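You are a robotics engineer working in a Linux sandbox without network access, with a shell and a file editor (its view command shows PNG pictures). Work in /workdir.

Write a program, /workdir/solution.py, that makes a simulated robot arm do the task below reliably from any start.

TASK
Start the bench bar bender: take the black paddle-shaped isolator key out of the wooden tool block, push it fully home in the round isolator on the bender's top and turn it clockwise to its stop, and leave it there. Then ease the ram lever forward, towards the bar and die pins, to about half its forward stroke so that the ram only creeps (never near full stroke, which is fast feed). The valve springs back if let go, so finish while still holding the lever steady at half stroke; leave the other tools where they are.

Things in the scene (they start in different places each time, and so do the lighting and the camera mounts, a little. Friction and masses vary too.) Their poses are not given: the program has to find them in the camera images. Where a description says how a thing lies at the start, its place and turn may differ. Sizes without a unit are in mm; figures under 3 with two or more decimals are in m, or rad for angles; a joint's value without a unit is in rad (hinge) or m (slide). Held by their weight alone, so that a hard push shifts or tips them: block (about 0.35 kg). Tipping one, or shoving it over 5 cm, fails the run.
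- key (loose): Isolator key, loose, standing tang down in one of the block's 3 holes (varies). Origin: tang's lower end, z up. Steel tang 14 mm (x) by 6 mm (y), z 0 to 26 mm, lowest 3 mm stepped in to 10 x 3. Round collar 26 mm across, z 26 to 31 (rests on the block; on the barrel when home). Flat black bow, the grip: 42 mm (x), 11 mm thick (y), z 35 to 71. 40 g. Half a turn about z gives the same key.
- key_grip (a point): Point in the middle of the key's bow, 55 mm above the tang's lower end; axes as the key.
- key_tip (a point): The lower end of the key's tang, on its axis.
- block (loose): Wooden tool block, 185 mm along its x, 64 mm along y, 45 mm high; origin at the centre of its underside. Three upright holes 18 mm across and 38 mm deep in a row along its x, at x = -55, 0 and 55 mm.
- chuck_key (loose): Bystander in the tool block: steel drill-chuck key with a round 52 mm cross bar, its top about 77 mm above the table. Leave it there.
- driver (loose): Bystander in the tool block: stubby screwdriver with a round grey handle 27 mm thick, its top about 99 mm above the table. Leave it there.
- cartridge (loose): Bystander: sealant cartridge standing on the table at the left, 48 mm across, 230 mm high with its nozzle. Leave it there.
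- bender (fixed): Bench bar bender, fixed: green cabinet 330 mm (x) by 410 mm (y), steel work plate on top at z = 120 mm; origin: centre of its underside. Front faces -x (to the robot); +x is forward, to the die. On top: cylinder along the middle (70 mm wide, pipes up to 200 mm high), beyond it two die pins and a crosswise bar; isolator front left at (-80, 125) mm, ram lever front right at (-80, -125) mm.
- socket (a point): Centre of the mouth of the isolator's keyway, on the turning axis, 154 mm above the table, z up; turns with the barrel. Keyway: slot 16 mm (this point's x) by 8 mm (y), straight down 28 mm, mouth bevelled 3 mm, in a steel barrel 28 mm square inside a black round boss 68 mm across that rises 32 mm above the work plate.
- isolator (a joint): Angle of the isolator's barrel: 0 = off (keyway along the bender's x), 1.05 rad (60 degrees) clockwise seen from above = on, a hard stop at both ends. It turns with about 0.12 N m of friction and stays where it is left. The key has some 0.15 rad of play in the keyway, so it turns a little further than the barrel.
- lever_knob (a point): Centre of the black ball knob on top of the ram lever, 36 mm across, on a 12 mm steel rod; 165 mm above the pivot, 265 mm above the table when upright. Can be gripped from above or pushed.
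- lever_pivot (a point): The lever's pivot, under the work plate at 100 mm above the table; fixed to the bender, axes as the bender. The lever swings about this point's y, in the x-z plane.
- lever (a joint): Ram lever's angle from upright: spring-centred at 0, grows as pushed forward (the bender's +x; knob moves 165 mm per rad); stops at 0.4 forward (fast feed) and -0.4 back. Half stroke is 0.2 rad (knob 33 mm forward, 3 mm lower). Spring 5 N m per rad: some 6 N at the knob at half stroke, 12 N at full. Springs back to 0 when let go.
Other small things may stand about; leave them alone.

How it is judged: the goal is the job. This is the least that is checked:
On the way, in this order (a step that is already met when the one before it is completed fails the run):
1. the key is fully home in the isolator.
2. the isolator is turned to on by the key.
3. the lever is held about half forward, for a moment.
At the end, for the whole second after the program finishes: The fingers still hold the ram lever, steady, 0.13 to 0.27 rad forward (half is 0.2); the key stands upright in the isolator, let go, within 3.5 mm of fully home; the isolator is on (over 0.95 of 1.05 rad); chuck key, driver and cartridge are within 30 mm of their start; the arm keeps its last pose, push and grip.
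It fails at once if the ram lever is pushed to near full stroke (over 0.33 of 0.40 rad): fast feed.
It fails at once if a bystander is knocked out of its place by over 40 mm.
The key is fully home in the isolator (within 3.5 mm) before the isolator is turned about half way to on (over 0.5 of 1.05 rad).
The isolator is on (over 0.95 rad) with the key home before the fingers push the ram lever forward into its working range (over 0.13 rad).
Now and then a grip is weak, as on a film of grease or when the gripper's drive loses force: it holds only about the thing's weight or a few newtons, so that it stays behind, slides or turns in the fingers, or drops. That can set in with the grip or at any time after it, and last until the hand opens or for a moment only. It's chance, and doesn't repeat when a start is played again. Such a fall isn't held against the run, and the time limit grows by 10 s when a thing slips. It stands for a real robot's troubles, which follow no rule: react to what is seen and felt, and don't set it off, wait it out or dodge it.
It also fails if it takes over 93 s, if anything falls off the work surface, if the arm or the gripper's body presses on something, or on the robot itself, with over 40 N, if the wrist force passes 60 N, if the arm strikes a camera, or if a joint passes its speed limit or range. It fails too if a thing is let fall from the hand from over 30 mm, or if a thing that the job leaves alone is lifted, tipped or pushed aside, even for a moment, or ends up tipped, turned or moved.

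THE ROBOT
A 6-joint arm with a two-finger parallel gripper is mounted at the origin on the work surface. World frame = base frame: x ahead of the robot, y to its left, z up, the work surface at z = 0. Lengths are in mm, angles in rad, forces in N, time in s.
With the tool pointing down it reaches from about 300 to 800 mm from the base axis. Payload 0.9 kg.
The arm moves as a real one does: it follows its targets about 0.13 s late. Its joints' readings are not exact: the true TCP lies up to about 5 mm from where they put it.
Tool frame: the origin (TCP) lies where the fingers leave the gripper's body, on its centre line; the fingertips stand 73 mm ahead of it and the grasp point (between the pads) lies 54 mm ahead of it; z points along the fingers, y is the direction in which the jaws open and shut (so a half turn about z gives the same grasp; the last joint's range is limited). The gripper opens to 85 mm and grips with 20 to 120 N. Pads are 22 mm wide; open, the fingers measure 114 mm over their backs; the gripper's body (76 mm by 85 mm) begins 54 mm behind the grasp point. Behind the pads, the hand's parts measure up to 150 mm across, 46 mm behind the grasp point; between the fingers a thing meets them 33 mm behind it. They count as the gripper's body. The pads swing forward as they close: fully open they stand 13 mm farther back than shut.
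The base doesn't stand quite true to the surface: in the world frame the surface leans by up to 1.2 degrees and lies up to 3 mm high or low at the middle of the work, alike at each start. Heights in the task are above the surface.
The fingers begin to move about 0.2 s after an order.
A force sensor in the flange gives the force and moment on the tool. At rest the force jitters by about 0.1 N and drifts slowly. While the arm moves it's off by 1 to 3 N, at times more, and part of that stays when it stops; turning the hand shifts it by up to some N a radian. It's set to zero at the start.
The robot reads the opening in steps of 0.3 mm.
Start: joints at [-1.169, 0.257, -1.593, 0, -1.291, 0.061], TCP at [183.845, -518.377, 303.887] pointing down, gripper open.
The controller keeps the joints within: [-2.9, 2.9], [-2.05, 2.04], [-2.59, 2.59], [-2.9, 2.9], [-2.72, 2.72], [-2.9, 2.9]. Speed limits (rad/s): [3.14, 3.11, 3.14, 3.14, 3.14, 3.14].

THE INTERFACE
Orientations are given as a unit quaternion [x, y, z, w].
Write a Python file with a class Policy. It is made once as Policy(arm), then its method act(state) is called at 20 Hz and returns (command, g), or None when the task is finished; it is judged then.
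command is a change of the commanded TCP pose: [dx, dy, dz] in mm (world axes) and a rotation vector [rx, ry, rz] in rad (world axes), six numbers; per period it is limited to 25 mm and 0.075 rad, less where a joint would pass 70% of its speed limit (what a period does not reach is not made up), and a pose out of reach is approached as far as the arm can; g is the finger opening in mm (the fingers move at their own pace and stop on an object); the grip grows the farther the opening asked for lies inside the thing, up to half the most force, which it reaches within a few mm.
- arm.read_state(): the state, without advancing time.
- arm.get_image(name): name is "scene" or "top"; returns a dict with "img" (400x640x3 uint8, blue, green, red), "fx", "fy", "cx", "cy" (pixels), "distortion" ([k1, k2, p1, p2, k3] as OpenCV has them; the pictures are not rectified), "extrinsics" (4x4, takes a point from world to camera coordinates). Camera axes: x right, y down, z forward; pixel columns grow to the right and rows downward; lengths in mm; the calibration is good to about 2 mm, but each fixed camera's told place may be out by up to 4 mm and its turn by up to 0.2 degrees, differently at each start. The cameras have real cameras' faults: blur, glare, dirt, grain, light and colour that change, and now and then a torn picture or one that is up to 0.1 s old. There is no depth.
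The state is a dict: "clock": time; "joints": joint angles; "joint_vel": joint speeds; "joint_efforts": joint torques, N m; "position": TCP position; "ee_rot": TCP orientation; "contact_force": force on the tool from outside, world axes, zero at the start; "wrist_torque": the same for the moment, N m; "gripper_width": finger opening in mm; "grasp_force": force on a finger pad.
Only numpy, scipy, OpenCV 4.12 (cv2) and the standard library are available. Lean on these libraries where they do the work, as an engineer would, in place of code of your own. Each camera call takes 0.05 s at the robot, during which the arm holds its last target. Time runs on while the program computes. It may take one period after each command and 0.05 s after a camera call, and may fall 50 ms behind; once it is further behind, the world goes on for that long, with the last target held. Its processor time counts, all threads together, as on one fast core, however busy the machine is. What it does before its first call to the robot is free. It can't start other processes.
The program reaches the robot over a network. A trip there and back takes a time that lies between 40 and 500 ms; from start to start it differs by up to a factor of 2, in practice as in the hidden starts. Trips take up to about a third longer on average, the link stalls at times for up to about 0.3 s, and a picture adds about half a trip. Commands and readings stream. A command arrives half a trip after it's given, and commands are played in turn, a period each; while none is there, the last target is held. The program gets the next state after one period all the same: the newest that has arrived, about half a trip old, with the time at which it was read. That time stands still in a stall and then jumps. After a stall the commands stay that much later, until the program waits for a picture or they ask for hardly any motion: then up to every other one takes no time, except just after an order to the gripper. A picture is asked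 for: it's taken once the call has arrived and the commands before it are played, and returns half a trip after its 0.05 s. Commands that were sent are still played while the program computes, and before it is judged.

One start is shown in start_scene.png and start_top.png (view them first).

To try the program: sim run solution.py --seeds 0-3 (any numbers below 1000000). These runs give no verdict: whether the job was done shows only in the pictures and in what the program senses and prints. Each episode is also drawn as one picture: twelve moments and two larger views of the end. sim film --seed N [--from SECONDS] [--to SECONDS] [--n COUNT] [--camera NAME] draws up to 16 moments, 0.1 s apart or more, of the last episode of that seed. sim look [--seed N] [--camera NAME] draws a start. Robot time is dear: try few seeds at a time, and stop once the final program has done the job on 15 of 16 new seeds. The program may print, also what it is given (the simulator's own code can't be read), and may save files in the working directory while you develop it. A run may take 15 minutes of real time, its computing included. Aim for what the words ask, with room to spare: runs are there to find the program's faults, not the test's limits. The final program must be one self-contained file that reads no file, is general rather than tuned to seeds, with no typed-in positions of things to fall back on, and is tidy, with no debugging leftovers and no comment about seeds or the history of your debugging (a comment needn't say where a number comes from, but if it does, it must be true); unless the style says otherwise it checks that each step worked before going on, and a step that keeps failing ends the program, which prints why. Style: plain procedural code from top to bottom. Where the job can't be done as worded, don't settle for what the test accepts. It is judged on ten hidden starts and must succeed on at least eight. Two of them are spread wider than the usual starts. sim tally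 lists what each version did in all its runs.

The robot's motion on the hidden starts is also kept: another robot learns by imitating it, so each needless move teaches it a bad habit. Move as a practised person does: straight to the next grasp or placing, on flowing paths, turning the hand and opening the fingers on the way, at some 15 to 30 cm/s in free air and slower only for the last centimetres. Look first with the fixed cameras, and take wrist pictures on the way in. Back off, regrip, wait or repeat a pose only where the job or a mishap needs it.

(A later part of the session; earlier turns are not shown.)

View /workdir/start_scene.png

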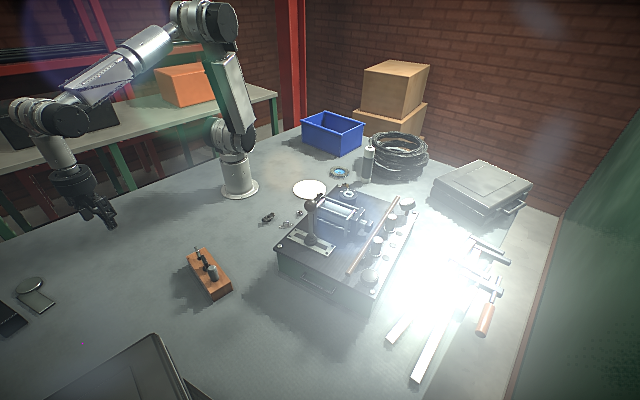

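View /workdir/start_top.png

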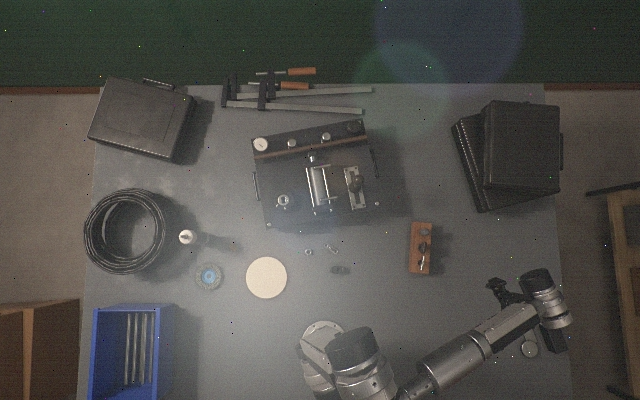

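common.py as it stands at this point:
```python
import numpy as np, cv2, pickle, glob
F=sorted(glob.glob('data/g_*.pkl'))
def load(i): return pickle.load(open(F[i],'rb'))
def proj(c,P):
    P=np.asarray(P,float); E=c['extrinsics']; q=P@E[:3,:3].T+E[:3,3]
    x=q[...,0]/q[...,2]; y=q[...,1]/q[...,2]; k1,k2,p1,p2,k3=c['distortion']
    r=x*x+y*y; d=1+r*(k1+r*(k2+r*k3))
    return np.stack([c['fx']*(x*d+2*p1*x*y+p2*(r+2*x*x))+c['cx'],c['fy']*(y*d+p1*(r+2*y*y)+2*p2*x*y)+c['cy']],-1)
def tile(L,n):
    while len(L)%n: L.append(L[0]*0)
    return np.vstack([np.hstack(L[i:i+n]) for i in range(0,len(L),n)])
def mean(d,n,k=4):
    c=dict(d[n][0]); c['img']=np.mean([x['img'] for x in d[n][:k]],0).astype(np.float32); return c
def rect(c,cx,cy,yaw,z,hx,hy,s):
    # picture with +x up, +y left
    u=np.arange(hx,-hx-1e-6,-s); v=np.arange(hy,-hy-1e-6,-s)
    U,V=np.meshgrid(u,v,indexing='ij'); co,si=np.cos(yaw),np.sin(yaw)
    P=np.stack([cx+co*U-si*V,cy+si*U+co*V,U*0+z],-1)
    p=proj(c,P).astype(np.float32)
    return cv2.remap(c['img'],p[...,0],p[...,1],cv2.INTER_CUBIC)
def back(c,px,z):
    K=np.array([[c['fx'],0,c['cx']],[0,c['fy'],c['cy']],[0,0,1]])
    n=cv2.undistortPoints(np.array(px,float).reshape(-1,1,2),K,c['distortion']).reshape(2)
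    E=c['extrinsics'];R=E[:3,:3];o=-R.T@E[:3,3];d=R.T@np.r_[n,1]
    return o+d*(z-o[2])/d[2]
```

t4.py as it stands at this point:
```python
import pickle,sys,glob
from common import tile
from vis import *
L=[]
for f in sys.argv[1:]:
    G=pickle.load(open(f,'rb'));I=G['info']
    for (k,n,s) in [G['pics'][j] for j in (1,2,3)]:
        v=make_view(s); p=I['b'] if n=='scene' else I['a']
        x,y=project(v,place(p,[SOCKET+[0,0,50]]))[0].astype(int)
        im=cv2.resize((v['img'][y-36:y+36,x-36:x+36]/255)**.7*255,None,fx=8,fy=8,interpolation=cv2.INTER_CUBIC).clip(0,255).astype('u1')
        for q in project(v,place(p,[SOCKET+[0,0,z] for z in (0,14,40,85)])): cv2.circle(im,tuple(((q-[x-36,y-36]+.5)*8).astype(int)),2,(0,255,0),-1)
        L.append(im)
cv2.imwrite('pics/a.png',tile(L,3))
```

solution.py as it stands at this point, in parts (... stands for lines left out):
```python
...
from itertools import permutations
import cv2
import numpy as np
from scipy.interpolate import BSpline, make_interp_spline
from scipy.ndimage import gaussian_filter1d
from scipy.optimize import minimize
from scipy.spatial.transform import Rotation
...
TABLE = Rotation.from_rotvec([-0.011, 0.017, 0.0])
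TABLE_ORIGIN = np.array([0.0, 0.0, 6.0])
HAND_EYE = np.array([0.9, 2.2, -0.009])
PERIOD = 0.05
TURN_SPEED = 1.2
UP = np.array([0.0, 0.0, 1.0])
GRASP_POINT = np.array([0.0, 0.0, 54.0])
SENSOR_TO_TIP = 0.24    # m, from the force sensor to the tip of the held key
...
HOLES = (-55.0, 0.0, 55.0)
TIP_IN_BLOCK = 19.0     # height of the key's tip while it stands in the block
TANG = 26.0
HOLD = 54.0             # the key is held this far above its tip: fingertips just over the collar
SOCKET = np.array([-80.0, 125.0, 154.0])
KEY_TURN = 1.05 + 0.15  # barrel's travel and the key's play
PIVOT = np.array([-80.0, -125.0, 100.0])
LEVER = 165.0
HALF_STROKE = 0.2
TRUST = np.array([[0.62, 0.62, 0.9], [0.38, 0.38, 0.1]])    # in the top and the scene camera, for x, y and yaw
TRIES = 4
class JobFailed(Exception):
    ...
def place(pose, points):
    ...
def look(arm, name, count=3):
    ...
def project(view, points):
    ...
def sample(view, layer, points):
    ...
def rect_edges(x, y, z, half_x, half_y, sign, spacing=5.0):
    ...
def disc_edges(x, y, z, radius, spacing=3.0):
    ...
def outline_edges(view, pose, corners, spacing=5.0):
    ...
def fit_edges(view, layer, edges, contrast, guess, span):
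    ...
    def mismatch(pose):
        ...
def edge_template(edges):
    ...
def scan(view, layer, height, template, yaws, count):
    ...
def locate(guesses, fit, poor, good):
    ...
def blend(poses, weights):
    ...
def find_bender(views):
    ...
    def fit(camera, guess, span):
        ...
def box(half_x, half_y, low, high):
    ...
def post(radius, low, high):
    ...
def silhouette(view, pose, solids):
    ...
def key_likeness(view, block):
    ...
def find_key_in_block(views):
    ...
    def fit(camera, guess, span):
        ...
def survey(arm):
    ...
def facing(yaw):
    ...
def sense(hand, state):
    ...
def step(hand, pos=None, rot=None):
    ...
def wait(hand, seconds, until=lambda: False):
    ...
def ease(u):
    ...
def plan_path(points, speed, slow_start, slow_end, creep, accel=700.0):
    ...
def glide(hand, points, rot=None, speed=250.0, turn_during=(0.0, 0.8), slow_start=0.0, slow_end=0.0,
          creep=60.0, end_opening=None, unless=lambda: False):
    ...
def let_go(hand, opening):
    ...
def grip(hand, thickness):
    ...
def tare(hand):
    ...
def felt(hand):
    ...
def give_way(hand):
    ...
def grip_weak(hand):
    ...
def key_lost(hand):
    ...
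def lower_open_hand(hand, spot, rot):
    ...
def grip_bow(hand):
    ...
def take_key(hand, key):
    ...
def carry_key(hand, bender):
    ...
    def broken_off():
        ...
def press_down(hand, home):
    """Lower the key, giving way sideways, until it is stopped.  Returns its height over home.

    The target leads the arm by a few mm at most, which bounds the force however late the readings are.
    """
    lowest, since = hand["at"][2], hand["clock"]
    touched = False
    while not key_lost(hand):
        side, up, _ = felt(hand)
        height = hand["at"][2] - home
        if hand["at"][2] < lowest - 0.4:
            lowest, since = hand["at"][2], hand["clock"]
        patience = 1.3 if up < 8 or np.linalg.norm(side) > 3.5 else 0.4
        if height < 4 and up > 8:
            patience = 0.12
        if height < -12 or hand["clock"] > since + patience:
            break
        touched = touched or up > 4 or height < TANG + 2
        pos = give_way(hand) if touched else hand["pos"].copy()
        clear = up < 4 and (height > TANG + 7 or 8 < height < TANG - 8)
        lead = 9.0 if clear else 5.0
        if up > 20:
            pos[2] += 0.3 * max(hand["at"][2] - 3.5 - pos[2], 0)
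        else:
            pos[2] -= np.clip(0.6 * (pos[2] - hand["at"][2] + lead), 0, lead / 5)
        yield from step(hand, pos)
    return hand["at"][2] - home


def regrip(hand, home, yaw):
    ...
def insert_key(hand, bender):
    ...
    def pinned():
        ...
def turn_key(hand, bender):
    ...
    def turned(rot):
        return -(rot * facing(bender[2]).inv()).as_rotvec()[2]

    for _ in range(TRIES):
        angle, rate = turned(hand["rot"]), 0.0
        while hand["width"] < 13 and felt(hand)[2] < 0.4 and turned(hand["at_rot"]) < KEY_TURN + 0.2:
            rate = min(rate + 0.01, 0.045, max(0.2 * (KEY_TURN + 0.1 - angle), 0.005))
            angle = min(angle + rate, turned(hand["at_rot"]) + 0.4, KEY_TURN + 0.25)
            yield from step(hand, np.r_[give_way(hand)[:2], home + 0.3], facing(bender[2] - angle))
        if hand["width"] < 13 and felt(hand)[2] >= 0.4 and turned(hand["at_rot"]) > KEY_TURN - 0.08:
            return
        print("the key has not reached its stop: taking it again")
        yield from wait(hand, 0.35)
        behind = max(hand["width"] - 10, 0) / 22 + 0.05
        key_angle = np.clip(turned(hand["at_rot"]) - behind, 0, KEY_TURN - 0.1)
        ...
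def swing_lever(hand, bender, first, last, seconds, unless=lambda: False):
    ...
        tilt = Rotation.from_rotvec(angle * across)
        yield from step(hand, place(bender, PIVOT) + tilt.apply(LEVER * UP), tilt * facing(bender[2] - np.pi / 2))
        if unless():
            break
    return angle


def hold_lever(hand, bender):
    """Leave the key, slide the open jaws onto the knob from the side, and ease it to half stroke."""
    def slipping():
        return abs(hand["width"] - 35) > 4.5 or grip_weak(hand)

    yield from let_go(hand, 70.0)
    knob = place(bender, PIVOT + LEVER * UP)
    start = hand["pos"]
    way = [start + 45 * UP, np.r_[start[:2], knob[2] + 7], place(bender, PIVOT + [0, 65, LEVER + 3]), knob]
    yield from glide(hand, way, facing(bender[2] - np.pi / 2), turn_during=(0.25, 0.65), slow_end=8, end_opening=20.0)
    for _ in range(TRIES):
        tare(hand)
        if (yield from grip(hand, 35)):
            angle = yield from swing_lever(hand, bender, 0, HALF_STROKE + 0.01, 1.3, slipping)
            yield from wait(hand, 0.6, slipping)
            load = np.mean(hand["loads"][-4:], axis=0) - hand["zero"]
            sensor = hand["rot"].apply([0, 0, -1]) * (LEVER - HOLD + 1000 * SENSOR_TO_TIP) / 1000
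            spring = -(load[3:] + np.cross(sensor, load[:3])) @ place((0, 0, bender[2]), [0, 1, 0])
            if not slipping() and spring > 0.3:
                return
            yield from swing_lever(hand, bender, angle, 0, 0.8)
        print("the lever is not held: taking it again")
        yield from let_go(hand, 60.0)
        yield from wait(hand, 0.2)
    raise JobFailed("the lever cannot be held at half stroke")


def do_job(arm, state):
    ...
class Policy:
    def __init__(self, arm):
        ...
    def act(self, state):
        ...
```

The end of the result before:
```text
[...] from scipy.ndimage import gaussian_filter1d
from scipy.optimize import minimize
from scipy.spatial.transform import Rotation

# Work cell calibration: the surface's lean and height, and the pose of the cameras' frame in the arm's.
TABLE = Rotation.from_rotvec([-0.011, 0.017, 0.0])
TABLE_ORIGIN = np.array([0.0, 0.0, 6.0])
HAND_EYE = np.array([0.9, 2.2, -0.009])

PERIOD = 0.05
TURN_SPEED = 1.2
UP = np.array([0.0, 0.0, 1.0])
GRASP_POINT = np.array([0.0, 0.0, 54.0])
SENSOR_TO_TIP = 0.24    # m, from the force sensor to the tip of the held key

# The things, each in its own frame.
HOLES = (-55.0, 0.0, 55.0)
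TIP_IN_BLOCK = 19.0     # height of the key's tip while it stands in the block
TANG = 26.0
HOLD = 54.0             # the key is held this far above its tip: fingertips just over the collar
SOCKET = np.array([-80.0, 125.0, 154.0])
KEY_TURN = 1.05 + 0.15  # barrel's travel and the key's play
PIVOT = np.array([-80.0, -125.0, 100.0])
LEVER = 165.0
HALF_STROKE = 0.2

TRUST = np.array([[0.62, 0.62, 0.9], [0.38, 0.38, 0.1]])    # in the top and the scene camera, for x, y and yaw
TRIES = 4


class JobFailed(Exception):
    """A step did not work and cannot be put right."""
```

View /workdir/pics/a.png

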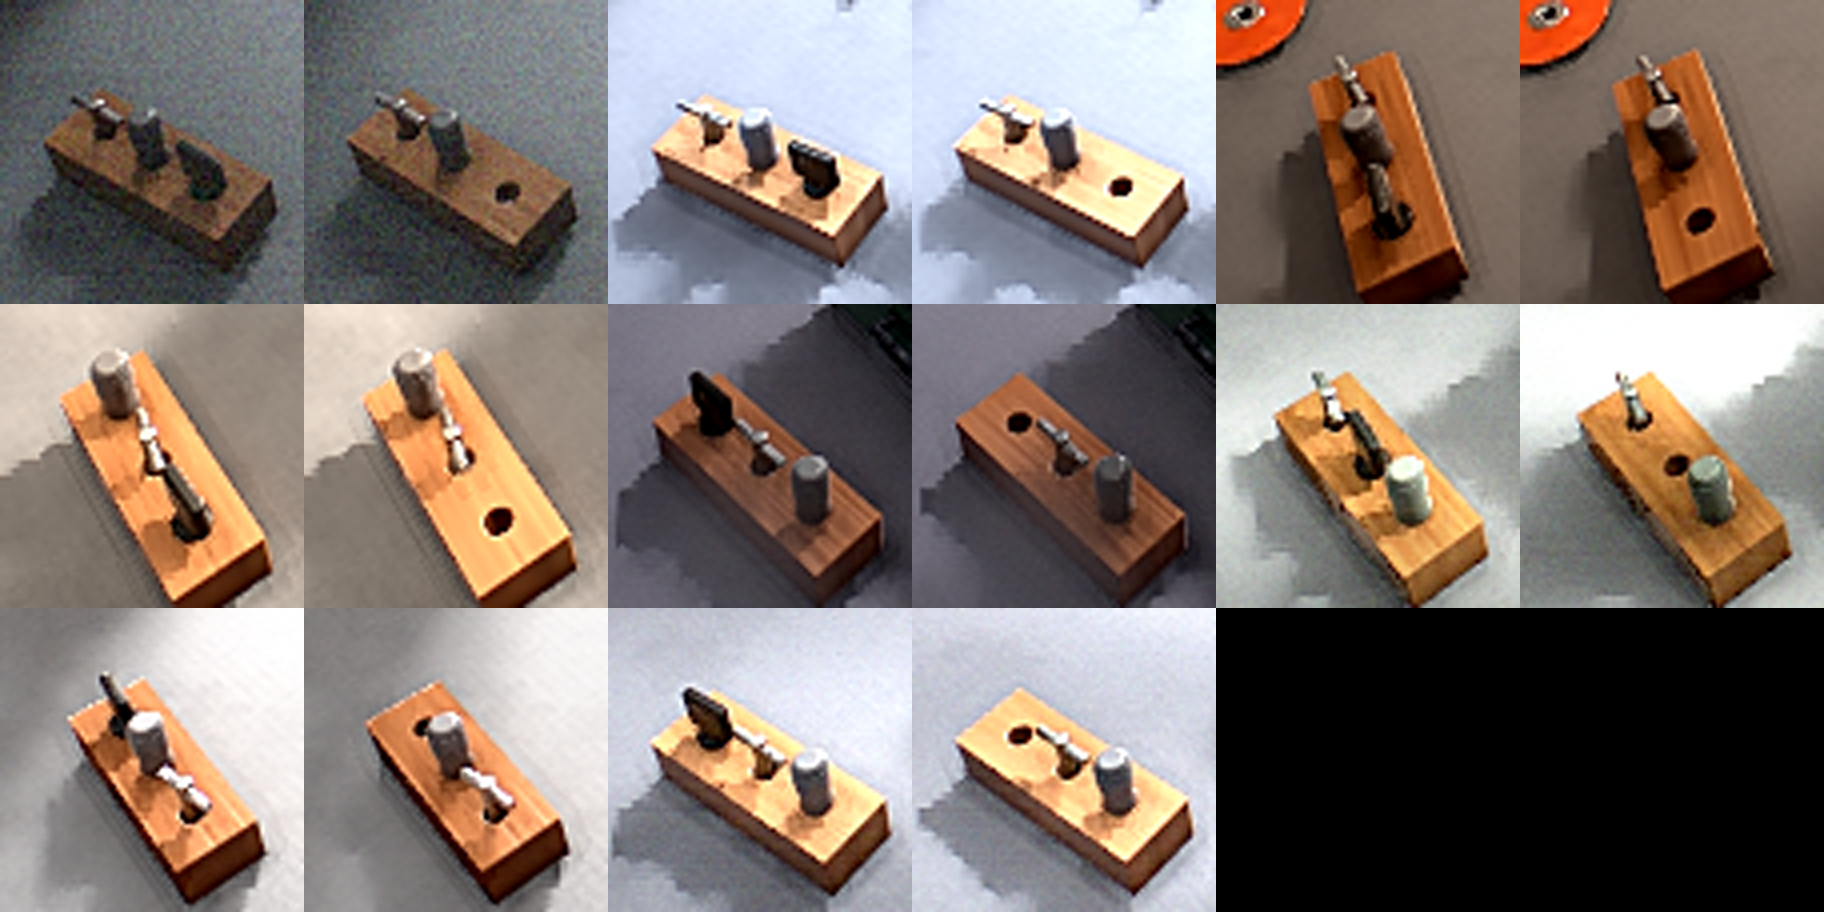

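```bash
cd /workdir; python3 - <<'E'
s=open('solution.py').read()
def rep(a,b):
    global s
    assert s.count(a)==1,a
    s=s.replace(a,b)
rep('''            load = np.mean(hand["loads"][-4:], axis=0) - hand["zero"]
            sensor = hand["rot"].apply([0, 0, -1]) * (LEVER - HOLD + 1000 * SENSOR_TO_TIP) / 1000
            spring = -(load[3:] + np.cross(sensor, load[:3])) @ place((0, 0, bender[2]), [0, 1, 0])
            if not slipping() and spring > 0.3:
''','''            if not slipping() and spring_moment(hand, bender) > 0.3:
''')
rep('''def hold_lever(''','''def spring_moment(hand, bender):
    """The moment about its pivot with which the held lever pushes back, in N m."""
    load = np.mean(hand["loads"][-4:], axis=0) - hand["zero"]
    pivot_to_sensor = hand["rot"].apply(-UP) * ((LEVER - HOLD) / 1000 + SENSOR_TO_TIP)
    return -(load[3:] + np.cross(pivot_to_sensor, load[:3])) @ place((0, 0, bender[2]), [0, 1, 0])


def hold_lever(''')
rep('''        behind = max(hand["width"] - 10, 0) / 22 + 0.05
''','''        behind = max(hand["width"] - 10, 0) / 22 + 0.05     # a key that lags pries the 22 mm pads apart
''')
rep('''        clear = up < 4 and (height > TANG + 7 or 8 < height < TANG - 8)
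''','''        clear = up < 4 and (height > TANG + 7 or 8 < height < TANG - 8)     # of the mouth and of the seat
''')
open('solution.py','w').write(s)
E
sim run solution.py --seeds 200-207 | grep -v "drawn\|printed"
```

```text
seed 200: ran (21.29 s, 0.38 s of it while the program computed)
  peaks (forces smoothed over 0.04 s; joint_speed as a share of its limit): {'wrist_N': 25.04, 'joint_speed': 0.28}
    done: key home and turned on, lever held at half stroke
seed 201: ran (21.79 s, 0.38 s of it while the program computed)
  peaks (forces smoothed over 0.04 s; joint_speed as a share of its limit): {'wrist_N': 20.44, 'joint_speed': 0.27}
    done: key home and turned on, lever held at half stroke
seed 202: ran (25.01 s, 0.37 s of it while the program computed)
  peaks (forces smoothed over 0.04 s; joint_speed as a share of its limit): {'wrist_N': 19.53, 'joint_speed': 0.27}
    the key has moved in the fingers: taking it again
    done: key home and turned on, lever held at half stroke
seed 203: ran (21.25 s, 0.39 s of it while the program computed)
  peaks (forces smoothed over 0.04 s; joint_speed as a share of its limit): {'wrist_N': 27.71, 'joint_speed': 0.27}
    done: key home and turned on, lever held at half stroke
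seed 204: ran (22.37 s, 0.35 s of it while the program computed)
  peaks (forces smoothed over 0.04 s; joint_speed as a share of its limit): {'wrist_N': 23.28, 'joint_speed': 0.27}
    done: key home and turned on, lever held at half stroke
seed 205: ran (21.9 s, 0.38 s of it while the program computed)
  peaks (forces smoothed over 0.04 s; joint_speed as a share of its limit): {'wrist_N': 20.23, 'joint_speed': 0.27}
    done: key home and turned on, lever held at half stroke
seed 206: ran (20.79 s, 0.39 s of it while the program computed)
  peaks (forces smoothed over 0.04 s; joint_speed as a share of its limit): {'wrist_N': 24.21, 'joint_speed': 0.27}
    done: key home and turned on, lever held at half stroke
seed 207: ran (21.68 s, 0.34 s of it while the program computed)
  peaks (forces smoothed over 0.04 s; joint_speed as a share of its limit): {'wrist_N': 23.75, 'joint_speed': 0.27}
    done: key home and turned on, lever held at half stroke
8 run
```

```bash
cd /workdir; sim run solution.py --seeds 208-215 | grep -v "drawn\|printed"; python3 - <<'E'
import cv2,glob,numpy as np
from common import tile
L=[];M=[]
for s in range(200,216):
    im=cv2.imread(sorted(glob.glob('pics/film_*_%d.png'%s))[-1])
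    a=cv2.resize(im[800:960,820:1020],None,fx=2.4,fy=2.4,interpolation=cv2.INTER_CUBIC);a=((a/255)**.75*255).astype('u1');cv2.putText(a,str(s),(4,18),0,.6,(0,255,255),2);L.append(a)
    M.append(cv2.resize(im[770:1030,110:470],None,fx=1.3,fy=1.3,interpolation=cv2.INTER_CUBIC))
cv2.imwrite('pics/a.png',tile(L,4));cv2.imwrite('pics/b.png',tile(M,4))
E
sim tally | tail -20
```

View /workdir/pics/a.png

View /workdir/pics/b.png

```text
seed 208: ran (24.87 s, 0.38 s of it while the program computed)
  peaks (forces smoothed over 0.04 s; joint_speed as a share of its limit): {'wrist_N': 24.94, 'joint_speed': 0.27}
    the key slipped at the block: taking it again
    done: key home and turned on, lever held at half stroke
seed 209: ran (21.62 s, 0.38 s of it while the program computed)
  peaks (forces smoothed over 0.04 s; joint_speed as a share of its limit): {'wrist_N': 21.99, 'joint_speed': 0.27}
    done: key home and turned on, lever held at half stroke
seed 210: ran (20.93 s, 0.38 s of it while the program computed)
  peaks (forces smoothed over 0.04 s; joint_speed as a share of its limit): {'wrist_N': 20.18, 'joint_speed': 0.28}
    done: key home and turned on, lever held at half stroke
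seed 211: ran (22.3 s, 0.37 s of it while the program computed)
  peaks (forces smoothed over 0.04 s; joint_speed as a share of its limit): {'wrist_N': 30.34, 'joint_speed': 0.28}
    done: key home and turned on, lever held at half stroke
seed 212: ran (31.32 s, 0.36 s of it while the program computed)
  peaks (forces smoothed over 0.04 s; joint_speed as a share of its limit): {'wrist_N': 25.76, 'joint_speed': 0.28}
    the key slipped at the block: taking it again
    the key has moved in the fingers: taking it again
    the key has moved in the fingers: taking it again
    done: key home and turned on, lever held at half stroke
seed 213: ran (22.63 s, 0.4 s of it while the program computed)
  peaks (forces smoothed over 0.04 s; joint_speed as a share of its limit): {'wrist_N': 28.99, 'joint_speed': 0.27}
    done: key home and turned on, lever held at half stroke
seed 214: ran (21.19 s, 0.38 s of it while the program computed)
  peaks (forces smoothed over 0.04 s; joint_speed as a share of its limit): {'wrist_N': 24.89, 'joint_speed': 0.27}
    done: key home and turned on, lever held at half stroke
seed 215: ran (22.5 s, 0.39 s of it while the program computed)
  peaks (forces smoothed over 0.04 s; joint_speed as a share of its limit): {'wrist_N': 25.54, 'joint_speed': 0.27}
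    done: key home and turned on, lever held at half stroke
8 run
versions 1-1: 2 runs
version 2, grab.py: 14 runs, on seeds 2-15; peak wrist force 0 N, highest fall 0 mm, largest shift of a thing to be left alone 0 mm
version 3, dev1.py: 2 runs, on seeds 0-1; peak wrist force 22 N, highest fall 0 mm, largest shift of a thing to be left alone 5 mm
version 4, dev2.py: 4 runs, on seeds 0-3; peak wrist force 27 N, highest fall 0 mm, largest shift of a thing to be left alone 5 mm
version 5, dev.py: 8 runs, on seeds 4-11; peak wrist force 24 N, highest fall 0 mm, largest shift of a thing to be left alone 2 mm
version 6, f_20.py: 1 runs, on seeds 20; peak wrist force 30 N, highest fall 0 mm, largest shift of a thing to be left alone 0 mm
version 7, f_21.py: 1 runs, on seeds 21; peak wrist force 32 N, highest fall 3 mm, largest shift of a thing to be left alone 0 mm
version 8, f_22.py: 1 runs, on seeds 22; peak wrist force 18 N, highest fall 0 mm, largest shift of a thing to be left alone 2 mm
version 9, f_23.py: 1 runs, on seeds 23; peak wrist force 22 N, highest fall 0 mm, largest shift of a thing to be left alone 2 mm
version 10, f_24.py: 1 runs, on seeds 24; peak wrist force 22 N, highest fall 0 mm, largest shift of a thing to be left alone 0 mm
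version 11, f_25.py: 1 runs, on seeds 25; peak wrist force 36 N, highest fall 2 mm, largest shift of a thing to be left alone 0 mm
version 12, dev.py: 8 runs, on seeds 100-107; peak wrist force 26 N, highest fall 0 mm, largest shift of a thing to be left alone 7 mm
version 13, solution.py as it stands: 16 runs, on seeds 200-215; peak wrist force 30 N, highest fall 0 mm, largest shift of a thing to be left alone 5 mm
```

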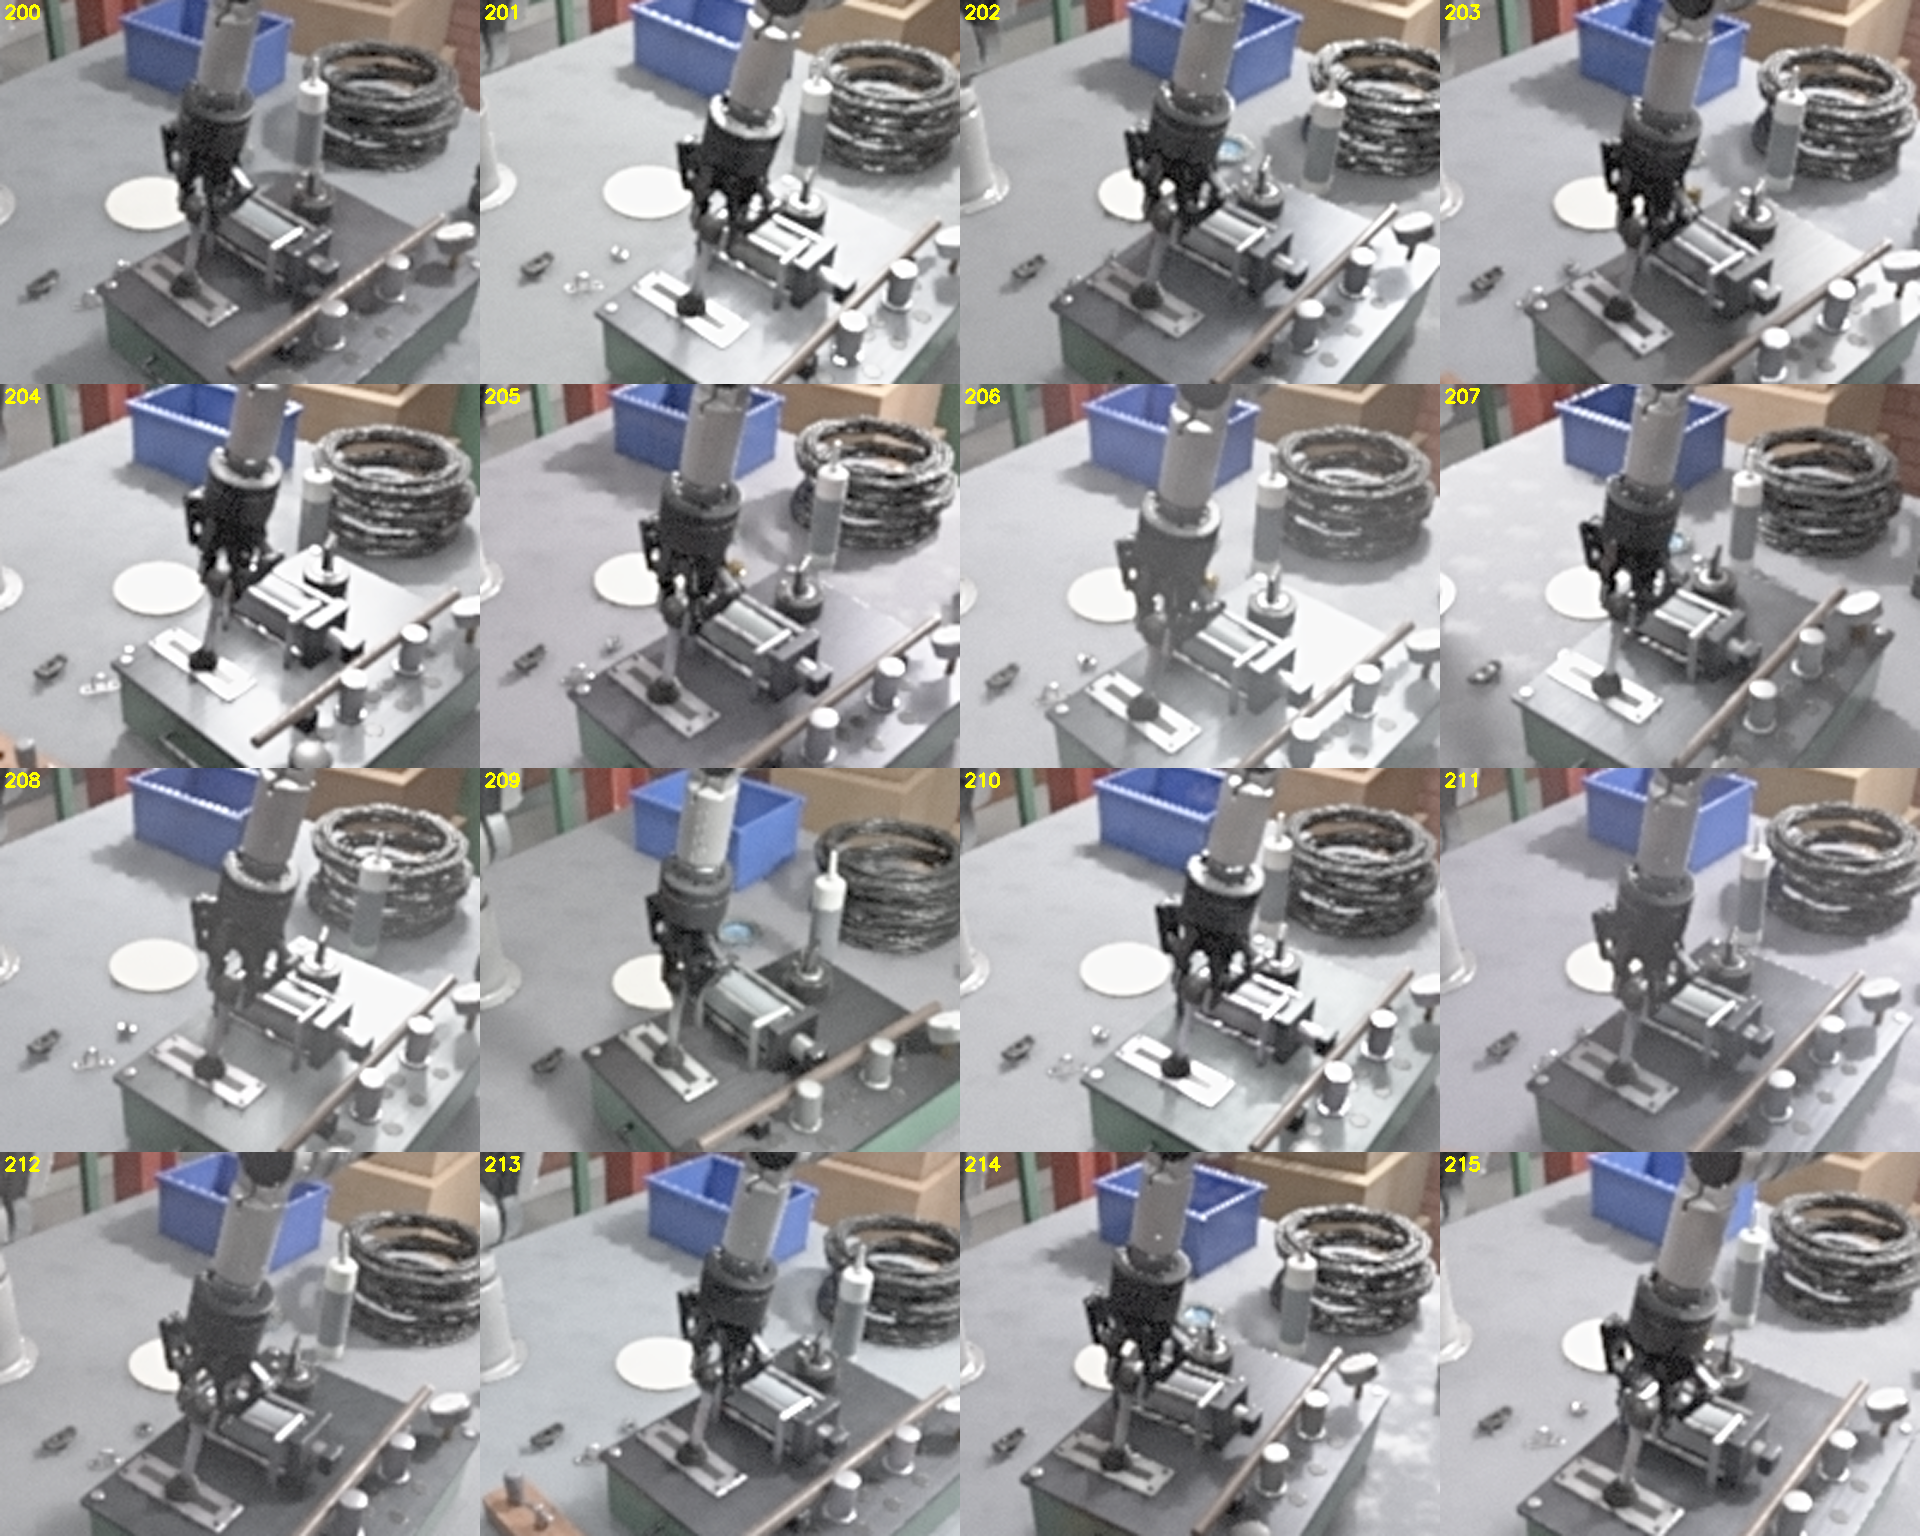

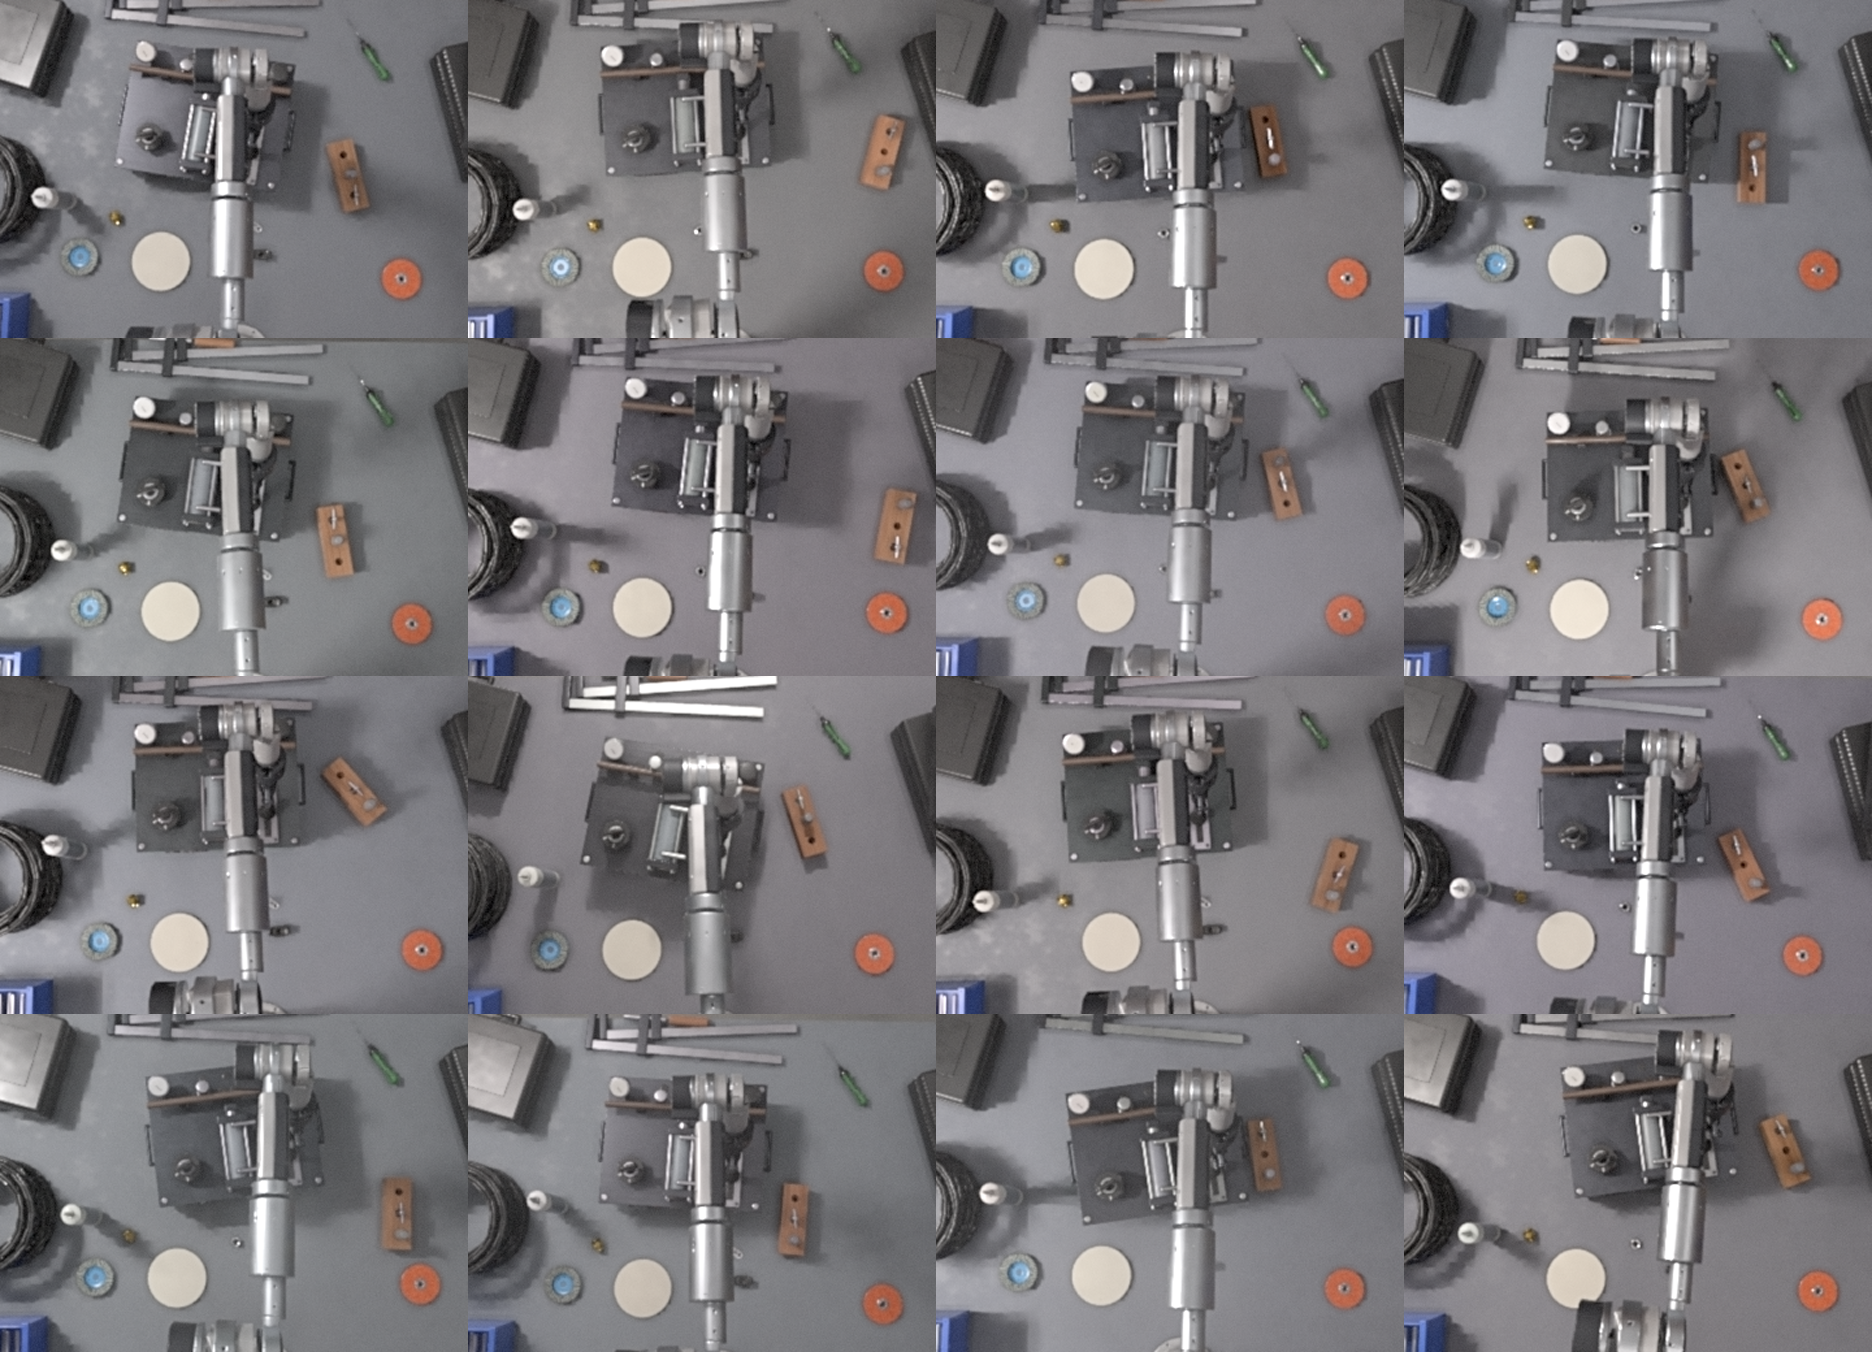

